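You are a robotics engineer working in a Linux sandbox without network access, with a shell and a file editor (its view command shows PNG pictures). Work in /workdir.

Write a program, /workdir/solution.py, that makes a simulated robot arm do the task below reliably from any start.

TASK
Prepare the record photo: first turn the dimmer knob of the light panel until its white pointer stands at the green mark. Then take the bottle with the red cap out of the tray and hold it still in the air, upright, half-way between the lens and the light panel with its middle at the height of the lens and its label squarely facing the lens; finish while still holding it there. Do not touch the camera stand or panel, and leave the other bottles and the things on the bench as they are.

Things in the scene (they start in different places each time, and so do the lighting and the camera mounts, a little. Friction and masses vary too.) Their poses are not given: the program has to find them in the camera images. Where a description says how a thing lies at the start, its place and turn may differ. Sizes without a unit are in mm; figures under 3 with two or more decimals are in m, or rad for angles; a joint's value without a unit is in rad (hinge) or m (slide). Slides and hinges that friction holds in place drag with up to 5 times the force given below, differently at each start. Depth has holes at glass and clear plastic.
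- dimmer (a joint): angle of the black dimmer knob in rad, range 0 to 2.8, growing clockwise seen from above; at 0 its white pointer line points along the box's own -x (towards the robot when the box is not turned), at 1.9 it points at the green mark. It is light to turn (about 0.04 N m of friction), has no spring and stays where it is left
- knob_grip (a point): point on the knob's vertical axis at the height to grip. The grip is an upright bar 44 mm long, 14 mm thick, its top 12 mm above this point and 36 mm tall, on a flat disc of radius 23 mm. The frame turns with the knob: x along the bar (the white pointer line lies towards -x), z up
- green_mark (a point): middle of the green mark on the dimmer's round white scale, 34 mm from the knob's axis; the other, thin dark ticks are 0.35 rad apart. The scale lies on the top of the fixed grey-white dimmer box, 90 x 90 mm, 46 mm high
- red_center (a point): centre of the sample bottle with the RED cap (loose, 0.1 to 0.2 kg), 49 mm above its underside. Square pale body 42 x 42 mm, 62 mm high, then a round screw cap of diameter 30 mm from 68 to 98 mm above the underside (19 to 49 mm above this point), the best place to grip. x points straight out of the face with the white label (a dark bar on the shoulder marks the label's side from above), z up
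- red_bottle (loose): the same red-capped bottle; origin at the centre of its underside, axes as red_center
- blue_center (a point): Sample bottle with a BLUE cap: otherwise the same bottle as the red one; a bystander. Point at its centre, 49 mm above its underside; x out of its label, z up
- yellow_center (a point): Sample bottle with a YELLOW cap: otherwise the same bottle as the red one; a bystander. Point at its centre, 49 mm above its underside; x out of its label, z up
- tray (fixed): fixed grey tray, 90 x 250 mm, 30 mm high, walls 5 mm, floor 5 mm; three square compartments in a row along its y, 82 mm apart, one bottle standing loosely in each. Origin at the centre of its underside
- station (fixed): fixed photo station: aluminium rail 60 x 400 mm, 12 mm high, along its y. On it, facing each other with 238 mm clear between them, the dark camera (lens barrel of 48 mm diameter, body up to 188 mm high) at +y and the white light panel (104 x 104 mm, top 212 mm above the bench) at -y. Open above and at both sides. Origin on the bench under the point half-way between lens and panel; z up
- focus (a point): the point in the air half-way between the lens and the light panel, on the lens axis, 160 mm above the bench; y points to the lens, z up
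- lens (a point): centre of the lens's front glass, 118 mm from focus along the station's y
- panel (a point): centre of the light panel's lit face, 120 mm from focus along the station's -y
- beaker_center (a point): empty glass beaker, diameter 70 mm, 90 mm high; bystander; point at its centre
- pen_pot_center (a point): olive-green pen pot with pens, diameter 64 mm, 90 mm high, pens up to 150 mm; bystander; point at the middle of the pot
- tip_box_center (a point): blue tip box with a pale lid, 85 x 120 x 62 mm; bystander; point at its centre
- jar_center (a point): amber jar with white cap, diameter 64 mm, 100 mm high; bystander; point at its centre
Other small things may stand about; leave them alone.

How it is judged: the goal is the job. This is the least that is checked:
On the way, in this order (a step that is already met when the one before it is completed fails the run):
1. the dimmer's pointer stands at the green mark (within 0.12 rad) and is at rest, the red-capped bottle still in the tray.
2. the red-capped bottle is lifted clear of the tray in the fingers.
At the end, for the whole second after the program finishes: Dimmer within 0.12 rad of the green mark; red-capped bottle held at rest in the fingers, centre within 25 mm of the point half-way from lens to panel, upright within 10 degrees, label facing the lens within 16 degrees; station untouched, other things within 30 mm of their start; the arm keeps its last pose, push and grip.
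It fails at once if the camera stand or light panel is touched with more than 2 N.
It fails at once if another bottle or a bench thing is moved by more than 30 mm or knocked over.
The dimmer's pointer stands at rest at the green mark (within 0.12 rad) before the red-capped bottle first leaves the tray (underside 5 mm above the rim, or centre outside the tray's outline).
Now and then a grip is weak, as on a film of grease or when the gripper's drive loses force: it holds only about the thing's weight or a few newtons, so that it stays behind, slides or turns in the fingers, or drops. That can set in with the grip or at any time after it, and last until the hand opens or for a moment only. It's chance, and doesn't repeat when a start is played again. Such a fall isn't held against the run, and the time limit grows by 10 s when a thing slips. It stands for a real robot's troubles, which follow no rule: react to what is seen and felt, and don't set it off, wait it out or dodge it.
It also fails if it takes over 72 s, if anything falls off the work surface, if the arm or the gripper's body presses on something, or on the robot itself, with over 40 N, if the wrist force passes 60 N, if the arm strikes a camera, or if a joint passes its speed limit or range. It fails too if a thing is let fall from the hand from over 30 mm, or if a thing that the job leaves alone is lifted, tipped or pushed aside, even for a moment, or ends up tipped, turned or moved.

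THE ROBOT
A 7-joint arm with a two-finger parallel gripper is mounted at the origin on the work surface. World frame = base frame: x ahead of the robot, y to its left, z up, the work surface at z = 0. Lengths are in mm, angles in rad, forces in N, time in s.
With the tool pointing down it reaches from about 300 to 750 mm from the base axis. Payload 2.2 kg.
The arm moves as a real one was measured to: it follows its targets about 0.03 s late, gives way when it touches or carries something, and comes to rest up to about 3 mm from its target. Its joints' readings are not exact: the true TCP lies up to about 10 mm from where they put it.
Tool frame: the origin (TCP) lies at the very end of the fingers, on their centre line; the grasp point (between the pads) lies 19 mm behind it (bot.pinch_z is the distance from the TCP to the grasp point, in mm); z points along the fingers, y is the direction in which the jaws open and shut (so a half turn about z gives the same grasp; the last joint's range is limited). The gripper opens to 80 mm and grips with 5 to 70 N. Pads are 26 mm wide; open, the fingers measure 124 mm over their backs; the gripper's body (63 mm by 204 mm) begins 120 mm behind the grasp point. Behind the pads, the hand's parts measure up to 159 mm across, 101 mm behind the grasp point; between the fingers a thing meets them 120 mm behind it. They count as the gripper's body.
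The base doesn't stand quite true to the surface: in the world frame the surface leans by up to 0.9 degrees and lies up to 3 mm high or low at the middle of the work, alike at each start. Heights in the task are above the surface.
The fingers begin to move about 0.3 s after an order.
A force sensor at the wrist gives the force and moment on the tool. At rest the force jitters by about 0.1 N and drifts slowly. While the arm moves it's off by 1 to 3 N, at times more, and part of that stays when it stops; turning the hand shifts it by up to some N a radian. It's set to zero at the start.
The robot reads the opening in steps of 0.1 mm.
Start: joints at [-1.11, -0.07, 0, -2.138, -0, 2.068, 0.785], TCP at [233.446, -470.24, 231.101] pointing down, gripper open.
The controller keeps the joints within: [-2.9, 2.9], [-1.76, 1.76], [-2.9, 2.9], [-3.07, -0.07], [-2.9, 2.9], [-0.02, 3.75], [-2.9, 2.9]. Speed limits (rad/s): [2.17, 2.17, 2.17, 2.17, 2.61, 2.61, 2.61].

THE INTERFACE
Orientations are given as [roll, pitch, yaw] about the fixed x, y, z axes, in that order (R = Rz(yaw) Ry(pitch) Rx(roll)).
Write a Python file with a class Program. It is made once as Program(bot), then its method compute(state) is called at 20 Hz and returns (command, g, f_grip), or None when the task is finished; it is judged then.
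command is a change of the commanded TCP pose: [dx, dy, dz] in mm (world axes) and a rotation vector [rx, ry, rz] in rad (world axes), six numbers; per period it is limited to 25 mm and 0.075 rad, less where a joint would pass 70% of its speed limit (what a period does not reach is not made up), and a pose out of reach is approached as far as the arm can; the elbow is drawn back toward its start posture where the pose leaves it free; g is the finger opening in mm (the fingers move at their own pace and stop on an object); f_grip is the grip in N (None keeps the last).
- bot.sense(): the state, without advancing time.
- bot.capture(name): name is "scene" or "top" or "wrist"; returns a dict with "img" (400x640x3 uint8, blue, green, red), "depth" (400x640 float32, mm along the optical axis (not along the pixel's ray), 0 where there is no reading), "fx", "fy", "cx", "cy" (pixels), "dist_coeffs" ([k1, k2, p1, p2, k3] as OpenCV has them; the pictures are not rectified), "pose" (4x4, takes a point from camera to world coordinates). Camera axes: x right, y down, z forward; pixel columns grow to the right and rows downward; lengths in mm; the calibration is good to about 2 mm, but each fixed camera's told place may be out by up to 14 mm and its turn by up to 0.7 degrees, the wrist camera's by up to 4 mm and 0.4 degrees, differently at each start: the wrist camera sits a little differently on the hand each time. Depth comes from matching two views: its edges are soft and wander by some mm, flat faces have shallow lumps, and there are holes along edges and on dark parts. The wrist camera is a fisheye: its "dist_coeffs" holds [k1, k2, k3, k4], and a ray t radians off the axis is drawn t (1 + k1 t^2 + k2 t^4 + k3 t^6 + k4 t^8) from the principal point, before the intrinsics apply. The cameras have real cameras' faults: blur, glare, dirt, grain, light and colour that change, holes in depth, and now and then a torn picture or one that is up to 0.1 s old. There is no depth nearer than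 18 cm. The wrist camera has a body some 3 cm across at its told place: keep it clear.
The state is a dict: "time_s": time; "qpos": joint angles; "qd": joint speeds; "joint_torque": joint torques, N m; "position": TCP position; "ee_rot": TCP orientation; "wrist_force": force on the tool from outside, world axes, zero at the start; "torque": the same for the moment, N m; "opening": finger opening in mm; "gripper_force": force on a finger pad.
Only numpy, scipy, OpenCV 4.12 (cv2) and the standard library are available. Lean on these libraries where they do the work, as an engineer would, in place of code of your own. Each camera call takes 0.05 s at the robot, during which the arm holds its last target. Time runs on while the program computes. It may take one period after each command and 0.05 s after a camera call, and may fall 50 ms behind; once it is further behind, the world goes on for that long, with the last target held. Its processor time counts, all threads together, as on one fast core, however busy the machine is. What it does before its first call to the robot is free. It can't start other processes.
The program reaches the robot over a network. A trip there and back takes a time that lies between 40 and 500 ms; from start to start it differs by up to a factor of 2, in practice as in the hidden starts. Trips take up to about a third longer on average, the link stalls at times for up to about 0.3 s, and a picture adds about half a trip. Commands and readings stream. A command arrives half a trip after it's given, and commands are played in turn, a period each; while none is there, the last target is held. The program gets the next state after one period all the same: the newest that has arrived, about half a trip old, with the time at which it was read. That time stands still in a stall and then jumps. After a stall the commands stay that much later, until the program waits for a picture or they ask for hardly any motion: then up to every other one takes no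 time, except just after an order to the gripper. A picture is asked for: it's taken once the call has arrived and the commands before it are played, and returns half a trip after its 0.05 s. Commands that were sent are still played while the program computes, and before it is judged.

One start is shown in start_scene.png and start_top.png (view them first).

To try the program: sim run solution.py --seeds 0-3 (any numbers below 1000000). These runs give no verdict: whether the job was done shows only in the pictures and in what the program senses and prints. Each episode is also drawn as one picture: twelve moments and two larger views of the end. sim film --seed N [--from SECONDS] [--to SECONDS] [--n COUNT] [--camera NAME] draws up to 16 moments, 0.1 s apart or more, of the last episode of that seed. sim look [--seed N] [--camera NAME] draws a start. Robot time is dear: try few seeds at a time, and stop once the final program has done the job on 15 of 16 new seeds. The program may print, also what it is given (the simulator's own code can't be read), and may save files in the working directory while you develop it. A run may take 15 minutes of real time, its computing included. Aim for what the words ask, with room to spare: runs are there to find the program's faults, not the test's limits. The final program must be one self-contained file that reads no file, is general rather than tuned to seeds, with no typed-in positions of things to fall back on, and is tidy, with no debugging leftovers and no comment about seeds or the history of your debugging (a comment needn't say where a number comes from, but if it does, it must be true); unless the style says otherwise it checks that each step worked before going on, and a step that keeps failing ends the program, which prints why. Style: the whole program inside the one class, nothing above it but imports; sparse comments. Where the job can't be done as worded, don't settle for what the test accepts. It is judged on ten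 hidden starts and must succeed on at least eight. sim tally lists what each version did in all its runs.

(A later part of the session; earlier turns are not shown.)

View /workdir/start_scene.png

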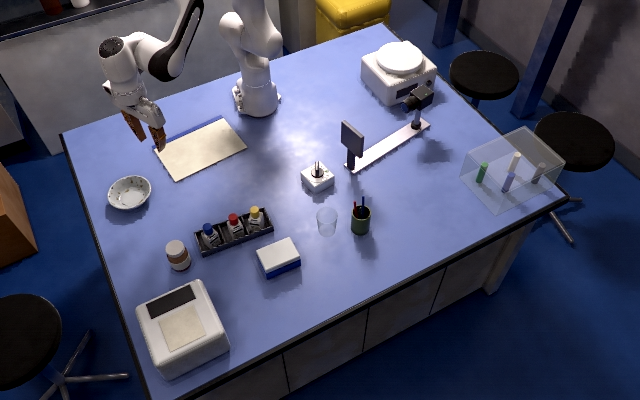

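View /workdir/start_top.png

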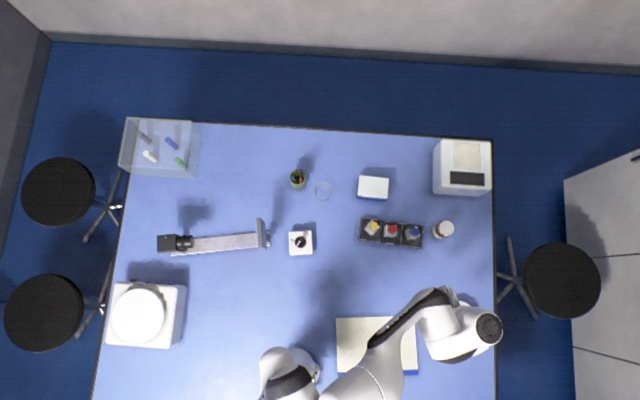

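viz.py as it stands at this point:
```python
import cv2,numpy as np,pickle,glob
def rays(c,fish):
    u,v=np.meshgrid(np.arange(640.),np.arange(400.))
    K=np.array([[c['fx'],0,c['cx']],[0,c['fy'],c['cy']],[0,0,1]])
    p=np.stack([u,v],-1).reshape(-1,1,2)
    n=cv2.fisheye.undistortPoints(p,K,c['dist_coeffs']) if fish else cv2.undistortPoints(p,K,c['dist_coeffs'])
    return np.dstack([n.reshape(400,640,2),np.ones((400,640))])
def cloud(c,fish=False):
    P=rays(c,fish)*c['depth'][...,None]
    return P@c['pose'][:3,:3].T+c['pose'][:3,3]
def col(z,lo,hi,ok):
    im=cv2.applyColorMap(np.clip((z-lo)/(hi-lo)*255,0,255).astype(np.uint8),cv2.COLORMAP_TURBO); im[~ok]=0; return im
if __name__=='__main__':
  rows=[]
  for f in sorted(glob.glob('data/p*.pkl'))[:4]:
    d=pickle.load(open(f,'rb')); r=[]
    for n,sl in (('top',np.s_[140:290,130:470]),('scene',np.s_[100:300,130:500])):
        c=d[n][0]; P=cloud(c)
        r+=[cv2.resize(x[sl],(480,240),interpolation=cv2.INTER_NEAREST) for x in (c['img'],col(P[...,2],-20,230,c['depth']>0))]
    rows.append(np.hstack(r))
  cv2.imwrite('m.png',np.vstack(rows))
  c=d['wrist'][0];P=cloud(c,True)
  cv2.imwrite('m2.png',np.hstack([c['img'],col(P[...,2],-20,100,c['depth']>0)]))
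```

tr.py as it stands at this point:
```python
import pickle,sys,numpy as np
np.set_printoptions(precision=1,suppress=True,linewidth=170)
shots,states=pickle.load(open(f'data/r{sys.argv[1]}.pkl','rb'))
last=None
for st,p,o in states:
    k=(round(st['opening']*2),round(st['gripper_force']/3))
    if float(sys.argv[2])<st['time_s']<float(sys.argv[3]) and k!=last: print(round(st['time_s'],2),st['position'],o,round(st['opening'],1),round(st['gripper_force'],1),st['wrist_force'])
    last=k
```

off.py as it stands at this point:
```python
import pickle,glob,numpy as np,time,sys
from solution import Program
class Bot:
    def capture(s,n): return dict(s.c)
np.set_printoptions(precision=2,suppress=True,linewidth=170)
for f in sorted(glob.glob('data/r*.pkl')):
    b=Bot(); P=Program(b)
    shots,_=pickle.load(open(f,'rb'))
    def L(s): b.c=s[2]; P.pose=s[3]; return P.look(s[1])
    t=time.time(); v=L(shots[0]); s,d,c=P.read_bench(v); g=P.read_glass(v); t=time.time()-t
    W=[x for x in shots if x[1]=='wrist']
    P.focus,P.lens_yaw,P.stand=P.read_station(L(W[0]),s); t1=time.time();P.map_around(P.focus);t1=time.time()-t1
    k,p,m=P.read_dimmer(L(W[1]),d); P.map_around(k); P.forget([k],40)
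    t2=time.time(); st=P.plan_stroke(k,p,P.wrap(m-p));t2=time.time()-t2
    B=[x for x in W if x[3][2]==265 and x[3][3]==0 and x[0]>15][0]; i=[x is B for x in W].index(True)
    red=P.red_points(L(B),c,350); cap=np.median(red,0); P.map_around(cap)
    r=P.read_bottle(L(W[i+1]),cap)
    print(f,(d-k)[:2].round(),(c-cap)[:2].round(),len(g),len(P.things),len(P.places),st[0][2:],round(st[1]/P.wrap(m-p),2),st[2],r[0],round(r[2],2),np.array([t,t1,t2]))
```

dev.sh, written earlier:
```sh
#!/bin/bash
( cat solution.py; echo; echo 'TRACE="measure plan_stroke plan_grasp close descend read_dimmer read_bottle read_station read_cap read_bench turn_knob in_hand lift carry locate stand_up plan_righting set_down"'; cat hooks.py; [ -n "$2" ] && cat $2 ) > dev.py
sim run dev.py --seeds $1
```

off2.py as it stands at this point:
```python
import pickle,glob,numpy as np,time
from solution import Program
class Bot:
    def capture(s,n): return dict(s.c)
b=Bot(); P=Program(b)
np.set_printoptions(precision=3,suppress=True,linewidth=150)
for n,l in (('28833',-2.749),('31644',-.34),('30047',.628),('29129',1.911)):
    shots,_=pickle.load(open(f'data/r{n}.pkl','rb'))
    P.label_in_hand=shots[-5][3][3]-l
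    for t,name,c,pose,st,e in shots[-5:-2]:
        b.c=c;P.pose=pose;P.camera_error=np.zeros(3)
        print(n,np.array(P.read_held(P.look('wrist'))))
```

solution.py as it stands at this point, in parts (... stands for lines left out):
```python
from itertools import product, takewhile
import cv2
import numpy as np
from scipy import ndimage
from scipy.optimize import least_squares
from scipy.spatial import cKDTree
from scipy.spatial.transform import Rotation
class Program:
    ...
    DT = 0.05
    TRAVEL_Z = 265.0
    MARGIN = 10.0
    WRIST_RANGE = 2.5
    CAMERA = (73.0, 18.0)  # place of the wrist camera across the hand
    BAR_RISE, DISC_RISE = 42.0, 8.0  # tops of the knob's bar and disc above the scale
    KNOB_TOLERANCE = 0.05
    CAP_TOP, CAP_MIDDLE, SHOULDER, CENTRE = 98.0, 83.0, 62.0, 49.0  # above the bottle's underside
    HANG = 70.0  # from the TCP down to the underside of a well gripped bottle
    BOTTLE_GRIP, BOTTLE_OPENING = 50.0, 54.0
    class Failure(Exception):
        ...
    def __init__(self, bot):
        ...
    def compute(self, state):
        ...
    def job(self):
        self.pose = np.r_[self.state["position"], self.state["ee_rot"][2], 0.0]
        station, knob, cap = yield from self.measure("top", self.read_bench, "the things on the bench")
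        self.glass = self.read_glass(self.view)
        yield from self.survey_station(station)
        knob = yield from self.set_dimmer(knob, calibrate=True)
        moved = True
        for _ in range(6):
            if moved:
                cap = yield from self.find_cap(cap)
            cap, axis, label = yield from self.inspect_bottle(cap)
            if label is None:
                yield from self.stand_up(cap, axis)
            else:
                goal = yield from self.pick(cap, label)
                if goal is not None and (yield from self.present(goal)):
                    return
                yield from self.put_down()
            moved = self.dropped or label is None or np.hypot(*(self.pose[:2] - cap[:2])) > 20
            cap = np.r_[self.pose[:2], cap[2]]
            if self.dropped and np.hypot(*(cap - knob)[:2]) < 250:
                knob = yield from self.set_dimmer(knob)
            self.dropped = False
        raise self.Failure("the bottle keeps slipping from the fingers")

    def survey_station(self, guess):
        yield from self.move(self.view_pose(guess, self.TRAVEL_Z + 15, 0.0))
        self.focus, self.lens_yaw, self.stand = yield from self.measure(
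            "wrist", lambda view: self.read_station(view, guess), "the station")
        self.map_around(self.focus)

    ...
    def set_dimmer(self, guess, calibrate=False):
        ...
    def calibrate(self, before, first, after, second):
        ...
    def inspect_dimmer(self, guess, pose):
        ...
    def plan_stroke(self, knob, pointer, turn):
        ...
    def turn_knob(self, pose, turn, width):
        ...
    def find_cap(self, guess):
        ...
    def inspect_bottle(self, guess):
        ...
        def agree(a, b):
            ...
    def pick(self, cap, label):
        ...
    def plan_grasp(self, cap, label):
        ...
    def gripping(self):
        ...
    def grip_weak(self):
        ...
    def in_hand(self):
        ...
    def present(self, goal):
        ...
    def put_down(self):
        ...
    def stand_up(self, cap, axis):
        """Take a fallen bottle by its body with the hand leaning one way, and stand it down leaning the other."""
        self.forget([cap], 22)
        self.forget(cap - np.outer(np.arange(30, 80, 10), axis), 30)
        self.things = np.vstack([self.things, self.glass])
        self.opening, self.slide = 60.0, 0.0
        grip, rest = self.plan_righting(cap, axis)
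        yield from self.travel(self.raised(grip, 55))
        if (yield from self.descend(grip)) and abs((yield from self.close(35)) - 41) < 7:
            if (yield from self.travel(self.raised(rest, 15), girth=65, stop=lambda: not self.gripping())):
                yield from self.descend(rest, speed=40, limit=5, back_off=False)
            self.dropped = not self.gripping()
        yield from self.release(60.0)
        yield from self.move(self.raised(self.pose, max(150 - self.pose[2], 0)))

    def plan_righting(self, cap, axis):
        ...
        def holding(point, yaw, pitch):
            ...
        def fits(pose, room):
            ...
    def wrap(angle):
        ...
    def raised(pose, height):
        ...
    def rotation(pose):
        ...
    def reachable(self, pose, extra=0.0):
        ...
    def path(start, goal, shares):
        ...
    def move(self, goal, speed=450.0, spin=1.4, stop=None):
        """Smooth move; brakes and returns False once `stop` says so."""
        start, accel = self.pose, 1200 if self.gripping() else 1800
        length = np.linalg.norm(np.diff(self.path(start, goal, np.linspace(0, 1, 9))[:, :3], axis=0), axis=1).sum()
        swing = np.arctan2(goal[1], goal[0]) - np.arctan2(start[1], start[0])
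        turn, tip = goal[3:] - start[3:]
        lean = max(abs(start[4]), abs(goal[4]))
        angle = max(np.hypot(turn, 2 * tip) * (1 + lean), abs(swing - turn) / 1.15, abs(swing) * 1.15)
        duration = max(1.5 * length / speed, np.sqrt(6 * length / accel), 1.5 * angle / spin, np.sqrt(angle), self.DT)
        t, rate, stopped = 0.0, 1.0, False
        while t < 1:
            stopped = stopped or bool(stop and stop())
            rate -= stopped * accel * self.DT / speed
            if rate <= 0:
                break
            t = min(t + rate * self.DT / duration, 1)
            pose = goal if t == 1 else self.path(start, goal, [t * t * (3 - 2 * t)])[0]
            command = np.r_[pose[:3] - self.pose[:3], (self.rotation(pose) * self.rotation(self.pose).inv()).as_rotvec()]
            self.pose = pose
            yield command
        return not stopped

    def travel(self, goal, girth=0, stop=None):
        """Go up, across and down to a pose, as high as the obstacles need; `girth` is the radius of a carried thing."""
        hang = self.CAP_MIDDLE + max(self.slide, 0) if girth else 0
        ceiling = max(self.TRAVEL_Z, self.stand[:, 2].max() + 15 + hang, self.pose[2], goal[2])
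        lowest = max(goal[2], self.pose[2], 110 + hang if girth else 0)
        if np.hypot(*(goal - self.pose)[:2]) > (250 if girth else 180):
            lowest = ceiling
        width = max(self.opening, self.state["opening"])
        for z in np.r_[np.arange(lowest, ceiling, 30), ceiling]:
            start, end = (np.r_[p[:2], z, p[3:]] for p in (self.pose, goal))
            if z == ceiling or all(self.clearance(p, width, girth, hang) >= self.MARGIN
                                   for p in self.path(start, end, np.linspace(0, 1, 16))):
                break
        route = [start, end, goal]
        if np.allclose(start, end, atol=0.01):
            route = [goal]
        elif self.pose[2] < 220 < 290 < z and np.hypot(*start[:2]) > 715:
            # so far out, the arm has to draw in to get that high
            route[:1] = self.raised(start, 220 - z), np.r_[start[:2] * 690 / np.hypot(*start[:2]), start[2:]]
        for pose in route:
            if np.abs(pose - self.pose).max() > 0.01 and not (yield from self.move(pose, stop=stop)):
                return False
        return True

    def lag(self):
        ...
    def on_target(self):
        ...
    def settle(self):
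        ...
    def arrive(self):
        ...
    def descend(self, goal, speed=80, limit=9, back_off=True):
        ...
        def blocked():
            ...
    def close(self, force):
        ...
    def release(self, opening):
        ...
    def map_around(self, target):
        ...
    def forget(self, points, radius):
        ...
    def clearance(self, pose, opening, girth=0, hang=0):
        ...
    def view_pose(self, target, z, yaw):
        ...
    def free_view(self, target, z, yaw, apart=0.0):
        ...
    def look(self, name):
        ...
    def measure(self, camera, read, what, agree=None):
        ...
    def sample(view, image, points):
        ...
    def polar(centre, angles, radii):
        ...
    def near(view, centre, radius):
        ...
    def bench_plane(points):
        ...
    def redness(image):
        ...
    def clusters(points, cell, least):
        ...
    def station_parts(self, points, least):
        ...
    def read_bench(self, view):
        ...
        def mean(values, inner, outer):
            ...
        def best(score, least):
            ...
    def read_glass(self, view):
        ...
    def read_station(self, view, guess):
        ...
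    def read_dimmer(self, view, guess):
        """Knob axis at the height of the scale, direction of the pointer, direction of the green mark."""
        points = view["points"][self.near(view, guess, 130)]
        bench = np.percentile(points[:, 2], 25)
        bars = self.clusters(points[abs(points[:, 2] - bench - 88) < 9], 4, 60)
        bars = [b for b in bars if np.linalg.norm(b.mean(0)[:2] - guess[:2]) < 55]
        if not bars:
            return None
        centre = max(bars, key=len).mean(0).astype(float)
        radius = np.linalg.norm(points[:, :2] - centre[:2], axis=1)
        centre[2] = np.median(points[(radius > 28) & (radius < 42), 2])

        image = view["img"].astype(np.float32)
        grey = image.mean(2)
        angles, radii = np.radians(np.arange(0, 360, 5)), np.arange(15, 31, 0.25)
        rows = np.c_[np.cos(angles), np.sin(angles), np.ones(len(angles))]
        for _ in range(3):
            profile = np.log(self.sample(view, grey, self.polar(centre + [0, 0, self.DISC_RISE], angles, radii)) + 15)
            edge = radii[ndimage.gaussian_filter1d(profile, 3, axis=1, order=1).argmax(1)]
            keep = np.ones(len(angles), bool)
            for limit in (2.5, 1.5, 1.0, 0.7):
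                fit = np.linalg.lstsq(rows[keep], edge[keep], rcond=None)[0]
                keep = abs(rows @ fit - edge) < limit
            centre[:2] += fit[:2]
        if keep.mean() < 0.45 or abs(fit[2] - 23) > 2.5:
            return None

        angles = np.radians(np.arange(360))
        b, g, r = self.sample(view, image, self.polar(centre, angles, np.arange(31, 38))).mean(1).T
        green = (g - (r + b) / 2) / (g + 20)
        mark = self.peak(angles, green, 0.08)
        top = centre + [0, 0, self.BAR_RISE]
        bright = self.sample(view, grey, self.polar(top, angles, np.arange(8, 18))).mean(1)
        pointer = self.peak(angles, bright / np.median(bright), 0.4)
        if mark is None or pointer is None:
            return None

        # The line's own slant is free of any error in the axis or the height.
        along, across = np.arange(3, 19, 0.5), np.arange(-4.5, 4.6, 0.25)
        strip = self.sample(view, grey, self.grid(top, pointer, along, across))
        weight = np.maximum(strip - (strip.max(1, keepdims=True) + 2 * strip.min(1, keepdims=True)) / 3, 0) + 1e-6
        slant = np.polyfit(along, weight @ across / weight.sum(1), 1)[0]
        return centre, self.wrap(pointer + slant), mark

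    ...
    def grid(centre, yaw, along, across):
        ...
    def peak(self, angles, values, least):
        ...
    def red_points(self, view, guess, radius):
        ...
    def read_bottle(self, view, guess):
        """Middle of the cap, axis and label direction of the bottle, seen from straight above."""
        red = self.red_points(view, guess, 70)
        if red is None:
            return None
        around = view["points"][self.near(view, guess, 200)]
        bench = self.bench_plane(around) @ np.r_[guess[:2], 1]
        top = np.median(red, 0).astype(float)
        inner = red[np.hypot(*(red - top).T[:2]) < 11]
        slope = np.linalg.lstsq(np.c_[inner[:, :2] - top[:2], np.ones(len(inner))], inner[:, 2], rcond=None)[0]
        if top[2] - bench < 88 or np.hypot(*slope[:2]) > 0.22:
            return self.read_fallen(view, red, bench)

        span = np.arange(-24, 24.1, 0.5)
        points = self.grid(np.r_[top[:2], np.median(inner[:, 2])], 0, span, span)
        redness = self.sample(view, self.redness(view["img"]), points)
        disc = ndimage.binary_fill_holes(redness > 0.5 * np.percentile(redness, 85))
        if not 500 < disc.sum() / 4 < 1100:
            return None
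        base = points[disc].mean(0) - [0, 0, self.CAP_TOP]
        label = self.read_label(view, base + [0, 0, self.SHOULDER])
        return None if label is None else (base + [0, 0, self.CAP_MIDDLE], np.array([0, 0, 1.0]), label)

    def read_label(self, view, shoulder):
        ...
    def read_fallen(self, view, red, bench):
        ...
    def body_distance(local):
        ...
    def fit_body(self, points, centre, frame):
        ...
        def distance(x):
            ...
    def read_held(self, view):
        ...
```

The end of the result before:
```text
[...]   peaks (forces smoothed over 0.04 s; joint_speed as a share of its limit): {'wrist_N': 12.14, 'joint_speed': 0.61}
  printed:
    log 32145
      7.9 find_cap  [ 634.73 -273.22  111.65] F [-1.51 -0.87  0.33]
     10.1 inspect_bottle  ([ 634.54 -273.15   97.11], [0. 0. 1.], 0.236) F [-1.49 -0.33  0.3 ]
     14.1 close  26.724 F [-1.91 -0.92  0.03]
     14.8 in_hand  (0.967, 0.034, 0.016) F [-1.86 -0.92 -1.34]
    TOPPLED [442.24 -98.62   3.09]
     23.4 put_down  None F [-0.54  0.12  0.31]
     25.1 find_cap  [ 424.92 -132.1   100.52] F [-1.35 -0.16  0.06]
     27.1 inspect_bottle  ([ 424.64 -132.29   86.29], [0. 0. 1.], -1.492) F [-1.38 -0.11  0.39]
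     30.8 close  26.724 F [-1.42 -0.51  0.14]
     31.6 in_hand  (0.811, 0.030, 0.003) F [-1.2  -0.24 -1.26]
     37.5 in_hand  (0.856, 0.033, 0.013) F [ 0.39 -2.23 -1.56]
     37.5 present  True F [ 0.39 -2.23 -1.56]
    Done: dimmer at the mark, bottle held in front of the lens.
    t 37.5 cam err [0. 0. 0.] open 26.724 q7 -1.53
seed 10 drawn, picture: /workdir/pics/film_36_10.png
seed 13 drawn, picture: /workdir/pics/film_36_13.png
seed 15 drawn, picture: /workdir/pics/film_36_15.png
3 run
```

```bash
cd /workdir; python3 - <<'E'
s=open('solution.py').read()
def rep(a,b):
    global s
    assert s.count(a)==1,a
    s=s.replace(a,b)
rep("np.hypot(turn, 2 * tip) * (1 + lean)","np.hypot(turn * (1 + lean / 2), 1.6 * tip)")
rep('''        for pose in route:
            if np.abs(pose''','''        for pose in route:
            if len(route) > 1 and pose[2] < self.pose[2] - 20:
                yield from self.arrive()
            if np.abs(pose''')
open('solution.py','w').write(s)
E
./dev.sh 20-27 | cut -c1-150 | grep -v "find_cap\|drawn\|printed"
```

```text
seed 20: ran (37.63 s, 0.82 s of it while the program computed)
  peaks (forces smoothed over 0.04 s; joint_speed as a share of its limit): {'wrist_N': 8.94, 'joint_speed': 0.62}
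    log 28653
      7.2 plan_stroke ([ 571.12 -118.82   73.47   -0.75    0.  ], -0.944, 14)
     10.6 plan_stroke ([ 572.04 -118.91   73.49   -0.76    0.  ], -0.937, 14)
     14.9 close  11.832 F [-1.41 -0.22 -0.1 ]
     19.2 set_dimmer  [ 571.67 -119.12   53.51] F [ 2.24  0.09 -0.13]
     25.4 inspect_bottle  ([ 477.73 -383.     94.48], [0. 0. 1.], 0.367) F [-2.41 -2.53 -0.33]
     29.6 close  26.724 F [-2.36 -2.32  0.26]
     30.4 in_hand  (1.054, 0.055, 0.018) F [-2.48 -2.38 -1.3 ]
     35.9 in_hand  (0.847, 0.066, 0.006) F [-0.97 -5.84 -1.18]
     35.9 present  True F [-0.97 -5.84 -1.18]
    Done: dimmer at the mark, bottle held in front of the lens.
    t 35.9 cam err [-0.92 -0.09  0.  ] open 26.724 q7 0.02
seed 21: ran (34.61 s, 0.83 s of it while the program computed)
  peaks (forces smoothed over 0.04 s; joint_speed as a share of its limit): {'wrist_N': 6.47, 'joint_speed': 0.62}
    log 31323
      6.3 plan_stroke ([ 522.81 -111.1    71.84    1.26    0.  ], -0.728, 14)
      9.6 plan_stroke ([ 520.3  -111.35   71.27    1.27    0.  ], -0.728, 14)
     13.9 close  12.036 F [-3.67 -0.01  0.45]
     18.0 set_dimmer  [ 519.55 -110.94   51.77] F [-0.98  0.29  0.19]
     22.7 inspect_bottle  ([ 580.22 -423.58   96.78], [0. 0. 1.], -0.209) F [-0.66  0.18 -0.4 ]
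     26.8 close  26.724 F [-0.88  0.51  0.31]
     27.6 in_hand  (1.340, 0.048, -0.039) F [-0.96  0.16 -1.76]
     33.0 in_hand  (0.454, 0.051, -0.030) F [-1.51 -0.71 -1.67]
     33.0 present  True F [-1.51 -0.71 -1.67]
    Done: dimmer at the mark, bottle held in front of the lens.
    t 33.0 cam err [ 2.51 -0.25  0.  ] open 26.724 q7 -0.52
seed 22: ran (36.52 s, 0.67 s of it while the program computed)
  peaks (forces smoothed over 0.04 s; joint_speed as a share of its limit): {'wrist_N': 7.07, 'joint_speed': 0.59}
    log 27726
      6.9 plan_stroke ([520.64 109.8   71.75   1.84  -0.22], -1.415, 44)
     11.0 plan_stroke ([520.83 109.5   70.38   1.85  -0.22], -1.422, 44)
     14.7 close  41.616 F [ 0.22  0.77 -0.93]
     20.3 set_dimmer  [520.05 110.07  50.93] F [ 1.35 -0.46  0.1 ]
     25.1 inspect_bottle  ([ 533.82 -263.93   93.69], [0. 0. 1.], -0.131) F [ 0.83 -0.56  0.17]
     29.0 close  26.826 F [ 1.58 -0.12  0.08]
     30.0 in_hand  (1.232, 0.070, -0.018) F [ 1.23 -0.11 -0.8 ]
     35.0 in_hand  (1.460, 0.069, -0.002) F [ 1.52  1.64 -1.14]
     35.0 present  True F [ 1.52  1.64 -1.14]
    Done: dimmer at the mark, bottle held in front of the lens.
    t 35.0 cam err [-0.19 -0.3   0.  ] open 26.826 q7 -1.03
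seed 23: ran (44.93 s, 0.82 s of it while the program computed)
  peaks (forces smoothed over 0.04 s; joint_speed as a share of its limit): {'wrist_N': 10.04, 'joint_speed': 0.57}
    log 29293
      6.3 plan_stroke ([600.05 -54.81  75.7    2.13   0.  ], -0.913, 14)
     10.6 plan_stroke ([601.13 -53.94  74.75   2.13   0.  ], -0.911, 14)
     15.2 close  11.832 F [-5.64 -1.56 -0.73]
     19.8 set_dimmer  [600.95 -53.43  55.14] F [-5.92  0.82  0.01]
     24.3 inspect_bottle  ([ 619.14 -234.28   98.29], [0. 0. 1.], -0.131) F [-2.51  2.17  0.08]
     28.6 close  26.724 F [-4.52  2.02  0.07]
     29.3 in_hand  (0.872, 0.043, 0.019) F [-4.42  2.53 -0.77]
     31.4 put_down  None F [-4.25  3.12  2.17]
     33.0 inspect_bottle  ([ 618.53 -233.85   97.85], [0. 0. 1.], -0.131) F [-4.57  2.11  0.12]
     37.1 close  24.582 F [-4.29  2.24  0.22]
     38.0 in_hand  (0.256, 0.062, 0.024) F [-3.88  2.07 -1.29]
     43.1 in_hand  (0.299, 0.059, 0.015) F [-6.42 -1.8  -0.96]
     43.1 present  True F [-6.42 -1.8  -0.96]
    Done: dimmer at the mark, bottle held in front of the lens.
    t 43.1 cam err [-1.08  0.87  0.  ] open 24.582 q7 -0.85
seed 24: ran (34.24 s, 0.34 s of it while the program computed)
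  peaks (forces smoothed over 0.04 s; joint_speed as a share of its limit): {'wrist_N': 5.56, 'joint_speed': 0.62}
    log 27775
      5.6 plan_stroke ([527.06 -76.28  69.8    2.06   0.  ], -0.901, 14)
      9.9 plan_stroke ([523.32 -80.98  69.3    2.05   0.  ], -0.887, 14)
     13.6 close  12.036 F [ 1.94 -0.63 -0.89]
     17.7 set_dimmer  [522.95 -81.51  49.19] F [ 1.65 -1.03 -0.31]
     22.6 inspect_bottle  ([ 506.23 -305.78   91.92], [0. 0. 1.], 2.854) F [ 0.71 -1.02  0.13]
     26.8 close  26.826 F [ 1.77 -1.46 -0.18]
     27.5 in_hand  (1.181, 0.009, 0.012) F [ 1.46 -1.21 -1.19]
     32.5 in_hand  (1.175, 0.022, 0.004) F [ 0.31 -0.79 -1.21]
     32.5 present  True F [ 0.31 -0.79 -1.21]
    Done: dimmer at the mark, bottle held in front of the lens.
    t 32.5 cam err [ 3.74 -4.7   0.  ] open 25.398 q7 1.55
seed 25: ran (33.28 s, 0.38 s of it while the program computed)
  peaks (forces smoothed over 0.04 s; joint_speed as a share of its limit): {'wrist_N': 5.91, 'joint_speed': 0.59}
    log 28070
      5.5 plan_stroke ([ 436.99 -102.17   68.49   -0.36    0.  ], -1.365, 14)
      8.9 plan_stroke ([ 438.07 -104.96   68.83   -0.36    0.  ], -1.361, 14)
     12.8 close  11.832 F [ 0.22 -0.06  0.1 ]
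     17.6 set_dimmer  [ 438.17 -105.31   48.62] F [-0.22  0.29  0.11]
     22.6 inspect_bottle  ([ 468.1  -251.46   91.38], [0. 0. 1.], 0.079) F [ 0.06 -0.17  0.13]
     26.4 close  26.826 F [-0.1  -0.53  0.5 ]
     27.1 in_hand  (1.317, 0.064, -0.001) F [ 0.58 -0.33 -1.35]
     31.8 in_hand  (1.653, 0.072, 0.002) F [ 0.24  0.3  -1.36]
     31.8 present  True F [ 0.24  0.3  -1.36]
    Done: dimmer at the mark, bottle held in front of the lens.
    t 31.8 cam err [-1.07 -2.79  0.  ] open 26.826 q7 -0.4
seed 26: ran (34.01 s, 0.38 s of it while the program computed)
  peaks (forces smoothed over 0.04 s; joint_speed as a share of its limit): {'wrist_N': 5.38, 'joint_speed': 0.59}
    log 30314
      5.7 plan_stroke ([533.99 -23.97  70.21   2.11   0.  ], -1.039, 14)
      9.5 plan_stroke ([537.09 -25.55  69.82   2.12   0.  ], -1.042, 14)
     13.4 close  11.934 F [-0.13 -0.08 -0.45]
     17.8 set_dimmer  [537.1  -25.53  50.14] F [-0.37  0.41 -0.32]
     22.2 inspect_bottle  ([ 565.74 -346.09   94.35], [0. 0. 1.], 0.288) F [-0.02  0.07 -0.12]
     26.0 close  26.826 F [-0.26  0.22  0.18]
     26.7 in_hand  (0.939, 0.037, 0.004) F [-0.13  0.42 -1.14]
     32.4 in_hand  (0.574, 0.049, 0.009) F [-0.32  0.27 -1.36]
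     32.4 present  True F [-0.32  0.27 -1.36]
    Done: dimmer at the mark, bottle held in front of the lens.
    t 32.4 cam err [-3.1  -1.59  0.  ] open 26.826 q7 -0.13
seed 27: ran (44.37 s, 0.36 s of it while the program computed)
  peaks (forces smoothed over 0.04 s; joint_speed as a share of its limit): {'wrist_N': 8.75, 'joint_speed': 0.58}
    log 28815
      6.3 plan_stroke ([599.94  55.51  70.83   2.09   0.  ], -1.231, 14)
     10.3 plan_stroke ([598.43  57.99  69.89   2.09   0.  ], -1.231, 14)
     14.0 close  12.036 F [-3.26  1.74 -0.33]
     18.8 set_dimmer  [597.37  58.61  50.48] F [-1.93  2.63 -0.09]
     22.8 inspect_bottle  ([ 670.79 -255.17   95.1 ], [0. 0. 1.], 0.524) F [-0.55  2.03 -0.11]
     27.5 close  26.418 F [-0.06  0.64  0.29]
     28.6 in_hand  (2.069, 0.054, 0.017) F [ 0.01  0.34 -1.96]
     30.7 put_down  None F [0.39 1.15 2.88]
     32.1 inspect_bottle  ([ 669.81 -254.98   95.35], [0. 0. 1.], 0.524) F [-0.22  0.43 -0.01]
     36.6 close  24.990 F [ 0.08  0.28 -0.05]
     37.5 in_hand  (2.269, 0.048, 0.010) F [ 0.01 -0.   -2.14]
     42.9 in_hand  (1.805, 0.053, 0.008) F [-0.16  2.16 -1.94]
     42.9 present  True F [-0.16  2.16 -1.94]
    Done: dimmer at the mark, bottle held in front of the lens.
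    t 42.9 cam err [1.51 2.47 0.  ] open 24.99 q7 1.42
8 run
```

```bash
cd /workdir; python3 - <<'E'
from viz import *
A=[];B=[]
for n in '28653 31323 27726 29293 27775 28070 30314 28815'.split():
    shots,_=pickle.load(open(f'data/r{n}.pkl','rb'))
    im=shots[-1][2]['img'][40:380,110:490]; A.append(cv2.resize(cv2.convertScaleAbs(im,alpha=130/np.median(im)),(475,425),interpolation=cv2.INTER_CUBIC))
    i=[k for k,s in enumerate(shots) if s[3][2]==265 and s[0]>15][0]-1
    B.append(cv2.resize(shots[i][2]['img'][100:195,272:367],(237,237),interpolation=cv2.INTER_CUBIC))
b=np.hstack(B); cv2.imwrite('m.png',np.vstack([np.hstack(A[:4]),np.hstack(A[4:]),np.pad(b,((0,0),(0,4),(0,0)))]))
E
python3 tr.py 29293 28.2 31.5 | head -12; python3 tr.py 28815 27 30.7 | head -14;  python3 tr.py 27775 26.7 33; cat solution.py | sed -n '/# ---- cameras/,/def read_station/p'
```

View /workdir/m.png

```text
28.23 [ 619.  -234.3   84.9] 0.0 44.8 0.0 [-4.4  2.4  0.1]
28.27 [ 619.  -234.3   84.9] 0.0 39.9 0.0 [-4.4  2.4  0.1]
28.32 [ 619.  -234.3   84.9] 0.0 35.8 0.0 [-4.3  2.2 -0.1]
28.38 [ 619.  -234.3   84.9] 0.0 30.0 0.3 [-4.6  2.6  0.4]
28.42 [ 619.  -234.4   85. ] 0.0 26.7 50.0 [-4.1  1.6  0.4]
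28.62 [ 619.1 -234.4   85. ] 0.0 25.9 28.4 [-4.4  2.   0.3]
28.67 [ 619.1 -234.4   85. ] 0.0 26.3 24.3 [-4.4  2.3  0.5]
30.68 [ 619.4 -234.6   85.6] 54.0 27.8 8.6 [-4.5  2.2 -1.1]
30.73 [ 619.5 -234.5   85.7] 54.0 32.0 0.3 [-4.2  2.2 -0.1]
30.77 [ 619.4 -234.5   85.6] 54.0 35.8 0.0 [-4.5  2.4 -0.1]
30.83 [ 619.4 -234.6   85.6] 54.0 41.4 0.0 [-4.3  2.3  0.1]
30.88 [ 619.4 -234.5   85.6] 54.0 46.4 0.0 [-4.6  2.3  0.2]
27.03 [ 671.  -255.4   81.7] 0.0 37.4 0.0 [-0.3  0.5  0.3]
27.08 [ 671.  -255.4   81.6] 0.0 32.5 0.0 [-0.1  0.6  0.2]
27.13 [ 671.2 -255.2   81.7] 0.0 27.6 17.0 [-0.5  0.1 -0.4]
27.17 [ 671.2 -255.2   81.7] 0.0 26.8 50.0 [-0.2  0.8 -0.3]
27.32 [ 671.2 -255.2   81.7] 0.0 25.7 36.7 [ 0.1  0.7 -0. ]
27.38 [ 671.2 -255.2   81.7] 0.0 26.3 28.6 [ 0.1  0.6 -0. ]
27.43 [ 671.2 -255.2   81.6] 0.0 26.4 27.7 [-0.   0.4  0.2]
29.92 [ 671.5 -255.5   83.1] 54.0 27.4 14.2 [ 0.1  0.5 -1.9]
29.98 [ 671.5 -255.5   83.1] 54.0 31.3 0.0 [ 0.1  0.4 -0.1]
30.02 [ 671.6 -255.6   83.4] 54.0 35.8 0.0 [ 0.1  0.4 -0.1]
30.07 [ 671.7 -255.6   83.6] 54.0 39.8 0.0 [-0.1  0.5  0.2]
30.12 [ 671.7 -255.6   83.7] 54.0 45.5 0.0 [ 0.1  0.3 -0.1]
30.17 [ 671.7 -255.6   83.7] 54.0 49.7 0.0 [ 0.   0.4 -0.3]
30.23 [ 671.7 -255.6   83.7] 54.0 52.7 0.0 [ 0.1  0.3 -0.1]
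30.2 [546.7  30.2 314.3] 0.0 25.3 44.1 [ 2.2 -2.5  0.8]
30.23 [544.1  42.3 314.3] 0.0 25.4 43.3 [ 1.2 -2.   1.2]
    # ---- cameras

    def look(self, name):
        view = self.bot.capture(name)
        view["K"] = np.array([[view["fx"], 0, view["cx"]], [0, view["fy"], view["cy"]], [0, 0, 1]])
        view["pose"] = np.array(view["pose"], float)
        if name not in self.rays:
            pixels = np.mgrid[:640, :400].T.reshape(-1, 1, 2).astype(np.float32)
            undistort = cv2.fisheye.undistortPoints if name == "wrist" else cv2.undistortPoints
            rays = undistort(pixels, view["K"], np.asarray(view["dist_coeffs"])).reshape(400, 640, 2)
            self.rays[name] = np.dstack([rays, np.ones((400, 640), np.float32)])
        if name == "wrist":
            view["pose"][:3, 3] -= self.rotation(self.pose).apply(self.camera_error)
        depth = np.where(view["depth"] > 0, view["depth"], np.float32("nan"))
        view["points"] = cv2.transform(self.rays[name] * depth[..., None], view["pose"][:3])
        self.view = view
        return view

    def measure(self, camera, read, what, agree=None):
        """Result of `read` on a picture; with `agree`, only once two pictures give the same."""
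        results, base = [], self.pose
        for shift in ((0, 0, 0), (11, -8, 25), (-11, 8, 50)):
            if camera == "wrist" and any(shift):
                yield from self.move(base + [*shift, 0, 0])
            yield from self.arrive()
            for _ in range(3):
                result = read(self.look(camera))
                if result is not None:
                    if agree is None or any(agree(result, other) for other in results):
                        return result
                    results.append(result)
                yield np.zeros(6)
        raise self.Failure(f"cannot make out {what}")

    @staticmethod
    def sample(view, image, points):
        """Values of a wrist image at world points given as a grid."""
        local = (points - view["pose"][:3, 3]) @ view["pose"][:3, :3]
        pixels = cv2.fisheye.distortPoints((local[..., :2] / local[..., 2:]).reshape(-1, 1, 2),
                                           view["K"], np.asarray(view["dist_coeffs"]))
        return cv2.remap(image, pixels.reshape(*points.shape[:2], 2).astype(np.float32), None, cv2.INTER_LINEAR)

    @staticmethod
    def polar(centre, angles, radii):
        x, y = np.outer(np.cos(angles), radii), np.outer(np.sin(angles), radii)
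        return np.dstack([x, y, 0 * x]) + centre

    @staticmethod
    def near(view, centre, radius):
        with np.errstate(invalid="ignore"):
            return cv2.magnitude(*(view["points"][..., i] - np.float32(centre[i]) for i in (0, 1))) < radius

    @staticmethod
    def bench_plane(points):
        """Coefficients w of the bench's height, z = w . [x, y, 1]."""
        points = points[abs(points[:, 2]) < 45][::7]
        rows, z = np.c_[points[:, :2], np.ones(len(points))], points[:, 2]
        keep = abs(z - np.median(z)) < 12
        for limit in (8, 6, 5):
            w = np.linalg.lstsq(rows[keep], z[keep], rcond=None)[0]
            keep = abs(rows @ w - z) < limit
        return w

    @staticmethod
    def redness(image):
        b, g, r = cv2.split(image.astype(np.float32))
        return (r - np.maximum(g, b) - 1.5 * np.maximum(g - b, 0)) / (r + 20)

    @staticmethod
    def clusters(points, cell, least):
        """Groups of points that hang together in plan view."""
        if len(points) == 0:
            return []
        index = tuple(((points[:, :2] - points[:, :2].min(0)) / cell).astype(int).T)
        count = np.zeros((index[0].max() + 1, index[1].max() + 1))
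        np.add.at(count, index, 1)
        labels, n = ndimage.label(count > 1, np.ones((3, 3)))
        groups = [points[labels[index] == i] for i in range(1, n + 1)]
        return [g for g in groups if len(g) >= least]

    def station_parts(self, points, least):
        """The camera's and the panel's points among points (x, y, height) higher than the other things."""
        groups = self.clusters(points, 10, least)
        tops = [np.percentile(g[:, 2], 90) for g in groups]
        pairs = [(abs(np.linalg.norm(np.median(a, 0)[:2] - np.median(b, 0)[:2]) - 305) + abs(top_a - 188) + abs(top_b - 207), i, j)
                 for i, (a, top_a) in enumerate(zip(groups, tops)) for j, (b, top_b) in enumerate(zip(groups, tops))]
        if not pairs or min(pairs)[0] > 60:
            return None
        return groups[min(pairs)[1]], groups[min(pairs)[2]]

    def read_bench(self, view):
        """Rough places of station, dimmer and red cap from the top camera."""
        points, image = view["points"], view["img"]
        x, y, z = points.transpose(2, 0, 1)
        area = (x > 250) & (np.hypot(x, y) < 900) & (abs(y) < 700)
        w = self.bench_plane(points[area])
        height = z - w[0] * x - w[1] * y - w[2]
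        tall = area & (height > 165) & (height < 235)
        parts = self.station_parts(np.c_[x[tall], y[tall], height[tall]], 40)
        if parts is None:
            return None
        camera, panel = (np.median(p, 0) for p in parts)
        station = panel + (camera - panel) * 0.42

        scale = view["fx"] / np.median(view["depth"][area])
        reach = int(45 * scale)
        radius = np.hypot(*np.mgrid[-reach:reach + 1, -reach:reach + 1]) / scale

        def mean(values, inner, outer):
            kernel = ((radius >= inner) & (radius < outer)).astype(np.float32)
            return cv2.filter2D(values.astype(np.float32), -1, kernel / kernel.sum())

        def best(score, least):
            peak = np.unravel_index(np.argmax(score), score.shape)
            patch = tuple(slice(max(i - 2, 0), i + 3) for i in peak)
            if score[peak] < least or not area[patch].any():
                return None
            return view["pose"][:3, :3] @ self.rays["top"][peak] * np.median(view["depth"][patch][area[patch]]) + view["pose"][:3, 3]

        # Shape decides and colour only helps, as this camera can be dazzled.
        level = np.clip(np.nan_to_num(height, nan=46), 0, 110)
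        knob = np.clip((mean(level, 0, 16) - mean(level, 26, 40)) / 12, 0, 1)
        dark = np.clip(1 - mean(image[..., 2], 0, 20) / (mean(image[..., 2], 28, 42) + 1), 0, 1)
        dimmer = best(mean(area & (abs(height - 46) < 11), 26, 40) ** 2 * (knob + dark), 0.2)
        caps = np.minimum(2 * mean(area & (abs(height - 92) < 22), 0, 14), 1) * mean(level < 70, 28, 40) ** 2
        cap = best(caps * (0.05 + np.maximum(mean(self.redness(image), 0, 13), 0)), 0.015)
        return None if dimmer is None or cap is None else (station, dimmer, cap)

    def read_glass(self, view):
        """Columns where wide holes in the top camera's depth betray glassware, tallest in the widest."""
        holes = ndimage.binary_fill_holes(ndimage.binary_opening(view["depth"] == 0))
        holes = cv2.morphologyEx(holes.astype(np.uint8), cv2.MORPH_OPEN, cv2.getStructuringElement(cv2.MORPH_ELLIPSE, (15, 15)))
        inside = cv2.distanceTransform(holes, cv2.DIST_L2, 3)[::2, ::2]
        rays, origin = self.rays["top"][::2, ::2][inside > 0] @ view["pose"][:3, :3].T, view["pose"][:3, 3]
        points = origin + rays * (50 - origin[2]) / rays[:, 2:]
        points[:, 2] = np.where(inside[inside > 0] > 11, 235, 110)
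        return points[np.hypot(*points.T[:2]) < 900]

    def read_station(self, view, guess):
```

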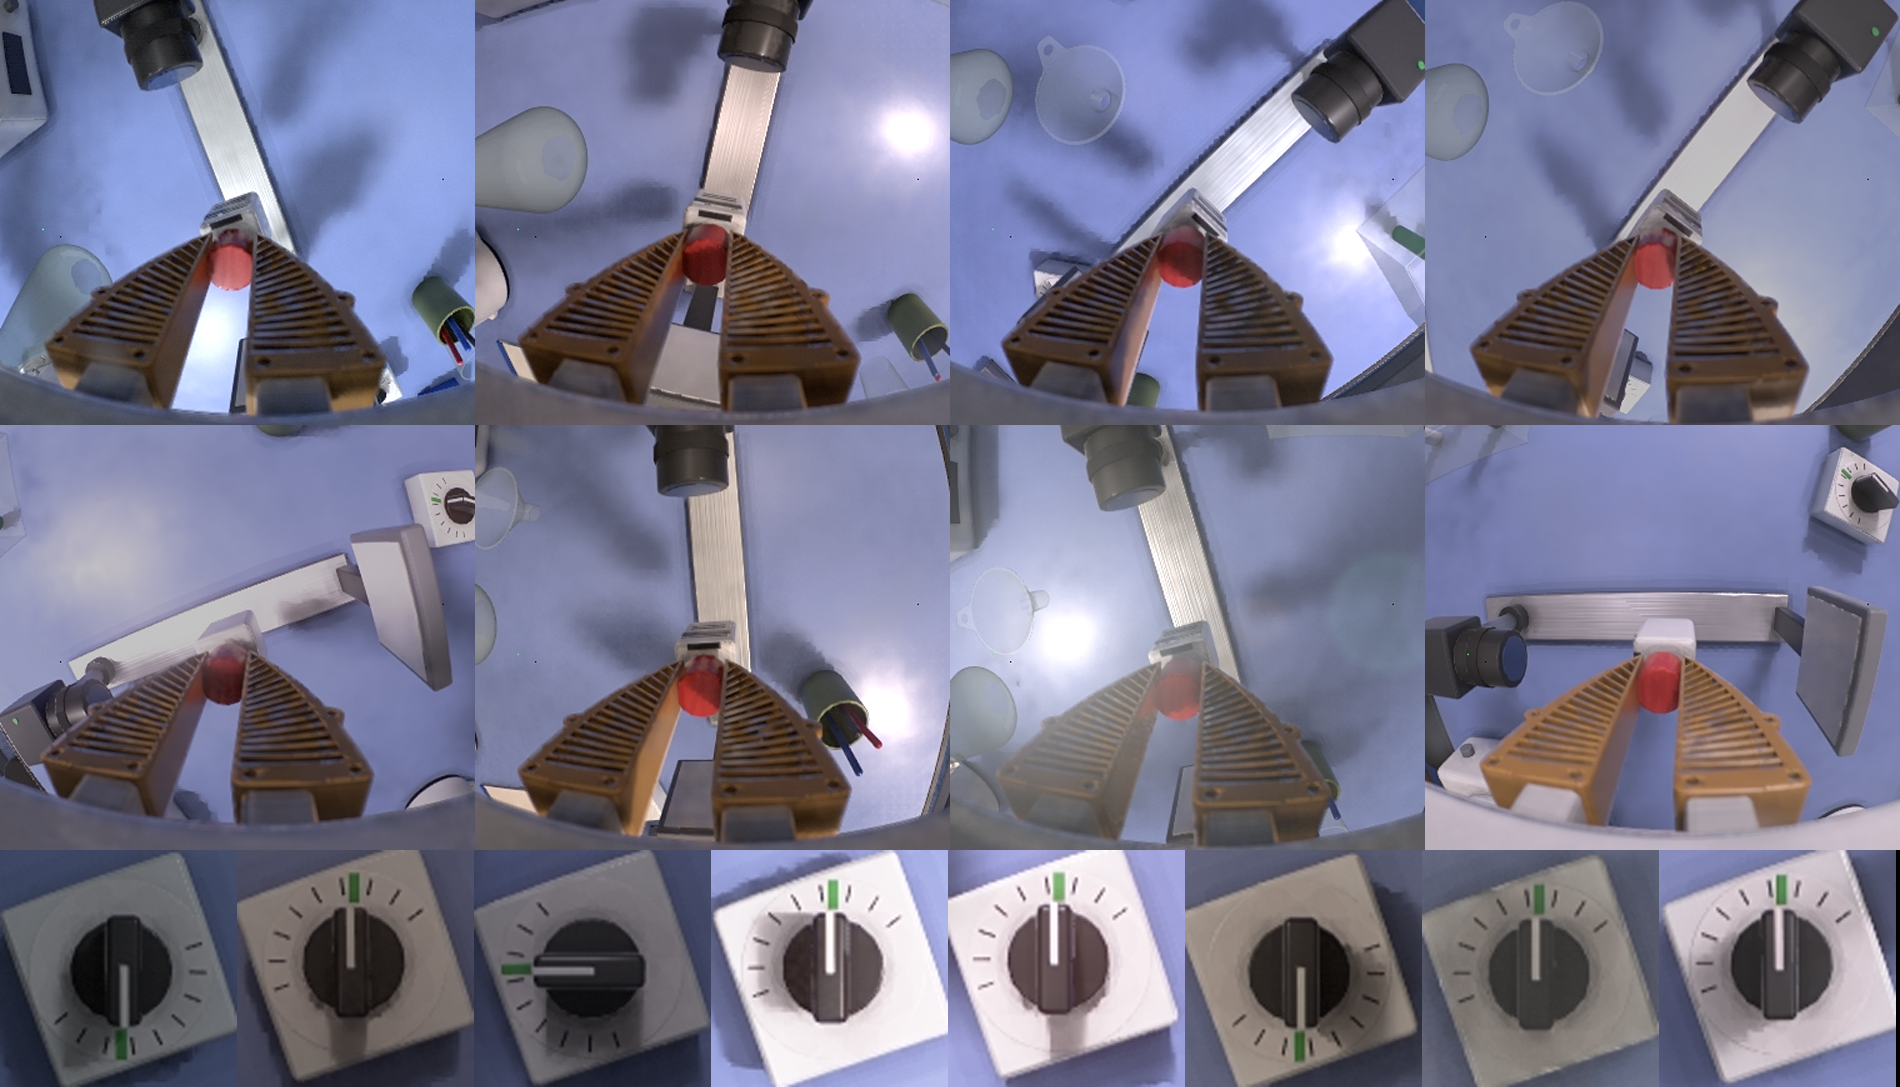

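```bash
cd /workdir; python3 - <<'E'
s=open('solution.py').read()
def rep(a,b):
    global s
    assert s.count(a)==1,a
    s=s.replace(a,b)
rep('''        for _ in range(6):
            if moved:
                cap = yield from self.find_cap(cap)
''','''        for attempt in range(6):
            if moved:
                cap = yield from self.find_cap(cap)
                if attempt:
                    self.things = np.vstack([self.things, glass])
''')
rep("self.glass = self.read_glass","glass = self.read_glass")
rep("        self.things = np.vstack([self.things, self.glass])\n","")
rep('''"the station")
''','''"the station", lambda a, b: abs(a[1] - b[1]) < 0.03)
''')
rep('''        """Result of `read` on a picture; with `agree`, only once two pictures give the same."""
''','''        """Result of `read` on a picture; with `agree`, only once two pictures also give the same place."""
''')
rep('''                    if agree is None or any(agree(result, other) for other in results):
''','''                    if agree is None or any(np.linalg.norm(result[0] - other[0]) < 3 and agree(result, other)
                                            for other in results):
''')
rep('''        keep = abs(z - np.median(z)) < 12
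''','''        keep = abs(z - np.median(z)) < 12
''')
rep('''        with np.errstate(invalid="ignore"):
            return cv2.magnitude(*(view["points"][..., i] - np.float32(centre[i]) for i in (0, 1))) < radius
''','''        return cv2.magnitude(*(view["points"][..., i] - np.float32(centre[i]) for i in (0, 1))) < radius
''')
rep('''        points = view["points"][self.near(view, guess, 130)]
        bench''','''        points = view["points"][self.near(view, guess, 130)]
        if len(points) < 1000:
            return None
        bench''')
rep('''        slope = np.linalg.lstsq''','''        if len(inner) < 40:
            return None
        slope = np.linalg.lstsq''')
s=s.replace("round_","swing")
g=s[s.index("    @staticmethod\n    def grid("):s.index("    def peak(")]
s=s.replace(g,"").replace("    @staticmethod\n    def polar(",g+"    @staticmethod\n    def polar(")
rep("    def station_parts(","    # ---- reading the pictures\n\n    def station_parts(")
open('solution.py','w').write(s)
E
python3 off.py 2>&1 | tail -30 | cut -c1-150; python3 -m pyflakes solution.py; wc solution.py; sed -n 1,100p solution.py
```

```text
data/r27050.pkl [-16. -10.] [-10.  -0.] 577 3076 46 [71.34 -0.04  0.  ] 1.0 14 [ 524.45 -406.66   95.6 ] 0.08 [0.5  0.01 0.01]
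data/r27726.pkl [-14.  -5.] [-11.   4.] 519 2667 44 [71.97  1.84 -0.22] 1.0 44 [ 533.81 -263.92   93.67] -0.16 [0.5  0.02 0.02]
data/r27775.pkl [-22.  16.] [-11.  23.] 366 2518 36 [69.78  2.06  0.  ] 1.0 14 [ 506.21 -305.78   92.06] 2.85 [0.53 0.02 0.01]
data/r28070.pkl [-17.  -5.] [-13.   2.] 548 2752 44 [68.47 -0.36  0.  ] 1.0 14 [ 468.13 -251.47   91.34] 0.08 [0.5  0.01 0.01]
data/r28446.pkl [-18.   4.] [ 104. -119.] 501 1996 30 [70.64 -0.14  0.22] 1.0 14 [465.7  -78.91  84.2 ] 0.03 [0.47 0.02 0.01]
data/r28653.pkl [-11. -10.] [-1. -6.] 393 3293 22 [73.37 -0.74  0.  ] 1.0 14 [ 477.73 -383.     94.45] 0.37 [0.46 0.02 0.01]
data/r28707.pkl [-24.   9.] [-16.  19.] 531 2524 53 [73.34  0.73 -0.22] 1.0 44 [ 413.81 -412.82   95.13] -0.08 [0.48 0.01 0.02]
data/r28815.pkl [-3. -1.] [1. 1.] 375 2696 13 [70.77  2.09  0.  ] 1.0 14 [ 670.78 -255.16   95.1 ] 0.52 [0.49 0.01 0.01]
data/r28833.pkl [-4.  5.] [ 4. 12.] 59 2970 35 [72.79  2.26  0.  ] 1.0 14 [ 544.85 -341.19   94.66] -2.78 [0.45 0.02 0.01]
data/r29129.pkl [-12.   5.] [-2.  8.] 502 2983 5 [69.21  2.2   0.  ] 1.0 14 [ 573.68 -333.52   92.98] 1.91 [0.48 0.02 0.01]
data/r29197.pkl [-12.  13.] [-3. 22.] 72 3657 42 [73.17  1.97  0.  ] 1.0 14 [ 592.85 -389.47   97.5 ] -0.24 [0.46 0.02 0.01]
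data/r29293.pkl [-8. -5.] [-5. -5.] 536 2973 9 [75.84  2.13  0.  ] 1.0 14 [ 619.16 -234.28   98.31] -0.13 [0.46 0.02 0.01]
data/r29628.pkl [-13.   2.] [-12.   9.] 397 2670 64 [66.11  1.75  0.  ] 1.0 14 [ 426.59 -366.93   89.33] 0.31 [0.46 0.02 0.01]
data/r30047.pkl [-18.   4.] [-10.  13.] 533 2868 34 [65.29  0.25  0.  ] 1.0 44 [ 652.24 -236.2    91.69] 0.63 [0.45 0.02 0.01]
data/r30314.pkl [-20.  12.] [-20.  17.] 529 3172 29 [70.05  2.11  0.  ] 1.0 14 [ 565.78 -346.07   94.24] 0.26 [0.46 0.02 0.01]
Traceback (most recent call last):
  File "/workdir/off.py", line 16, in <module>
    red=P.red_points(L(B),c,350); cap=np.median(red,0); P.map_around(cap)
                                      ~~~~~~~~~^^^^^^^
numpy.exceptions.AxisError: axis 0 is out of bounds for array of dimension 0
  856  5280 44938 solution.py
from itertools import product, takewhile

import cv2
import numpy as np
from scipy import ndimage
from scipy.optimize import least_squares
from scipy.spatial import cKDTree
from scipy.spatial.transform import Rotation


class Program:
    """Sets the dimmer, then holds the red-capped bottle in the photo station.

    A hand pose is [x, y, z, yaw, pitch], with the fingers down at pitch 0; yaw is not wrapped.
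    Steps are generators that yield one motion command per period. Lengths in mm, angles in rad.
    """

    DT = 0.05
    TRAVEL_Z = 265.0
    MARGIN = 10.0
    WRIST_RANGE = 2.5
    CAMERA = (73.0, 18.0)  # place of the wrist camera across the hand
    BAR_RISE, DISC_RISE = 42.0, 8.0  # tops of the knob's bar and disc above the scale
    KNOB_TOLERANCE = 0.05
    CAP_TOP, CAP_MIDDLE, SHOULDER, CENTRE = 98.0, 83.0, 62.0, 49.0  # above the bottle's underside
    HANG = 70.0  # from the TCP down to the underside of a well gripped bottle
    BOTTLE_GRIP, BOTTLE_OPENING = 50.0, 54.0

    class Failure(Exception):
        pass

    def __init__(self, bot):
        self.bot = bot
        self.opening, self.grip = 60.0, self.BOTTLE_GRIP
        self.rays = {}
        self.camera_error = np.zeros(3)
        self.stand, self.things, self.places = (np.empty((0, 3)) for _ in range(3))
        self.slide, self.firm_at, self.dropped = 0.0, 0.0, False
        self.steps = self.job()

    def compute(self, state):
        self.state = state
        if state["gripper_force"] > 0.7 * self.grip:
            self.firm_at = state["time_s"]
        try:
            return next(self.steps), self.opening, self.grip
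        except StopIteration:
            print("Done: dimmer at the mark, bottle held in front of the lens.")
        except self.Failure as why:
            print("Giving up:", why)
        return None

    def job(self):
        self.pose = np.r_[self.state["position"], self.state["ee_rot"][2], 0.0]
        station, knob, cap = yield from self.measure("top", self.read_bench, "the things on the bench")
        glass = self.read_glass(self.view)
        yield from self.survey_station(station)
        knob = yield from self.set_dimmer(knob, calibrate=True)
        moved = True
        for attempt in range(6):
            if moved:
                cap = yield from self.find_cap(cap)
                if attempt:
                    self.things = np.vstack([self.things, glass])
            cap, axis, label = yield from self.inspect_bottle(cap)
            if label is None:
                yield from self.stand_up(cap, axis)
            else:
                goal = yield from self.pick(cap, label)
                if goal is not None and (yield from self.present(goal)):
                    return
                yield from self.put_down()
            moved = self.dropped or label is None or np.hypot(*(self.pose[:2] - cap[:2])) > 20
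            cap = np.r_[self.pose[:2], cap[2]]
            if self.dropped and np.hypot(*(cap - knob)[:2]) < 250:
                knob = yield from self.set_dimmer(knob)
            self.dropped = False
        raise self.Failure("the bottle keeps slipping from the fingers")

    def survey_station(self, guess):
        yield from self.move(self.view_pose(guess, self.TRAVEL_Z + 15, 0.0))
        self.focus, self.lens_yaw, self.stand = yield from self.measure(
            "wrist", lambda view: self.read_station(view, guess), "the station", lambda a, b: abs(a[1] - b[1]) < 0.03)
        self.map_around(self.focus)

    # ---- dimmer

    def set_dimmer(self, guess, calibrate=False):
        knob, pointer, mark = yield from self.inspect_dimmer(guess, self.view_pose(guess, self.TRAVEL_Z, 0.0))
        self.map_around(knob)
        self.forget([knob], 40)
        if calibrate:
            yaw = self.plan_stroke(knob, pointer, self.wrap(mark - pointer))[0][3]
            far, first = knob, self.rotation(self.pose)
            knob, pointer, mark = yield from self.inspect_dimmer(far, self.free_view(far, far[2] + 95, yaw, apart=1.0))
            knob = self.calibrate(far, first, knob, self.rotation(self.pose))
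        strokes = 0
        while abs(self.wrap(mark - pointer)) > self.KNOB_TOLERANCE:
            strokes += 1
            if strokes > 5:
```

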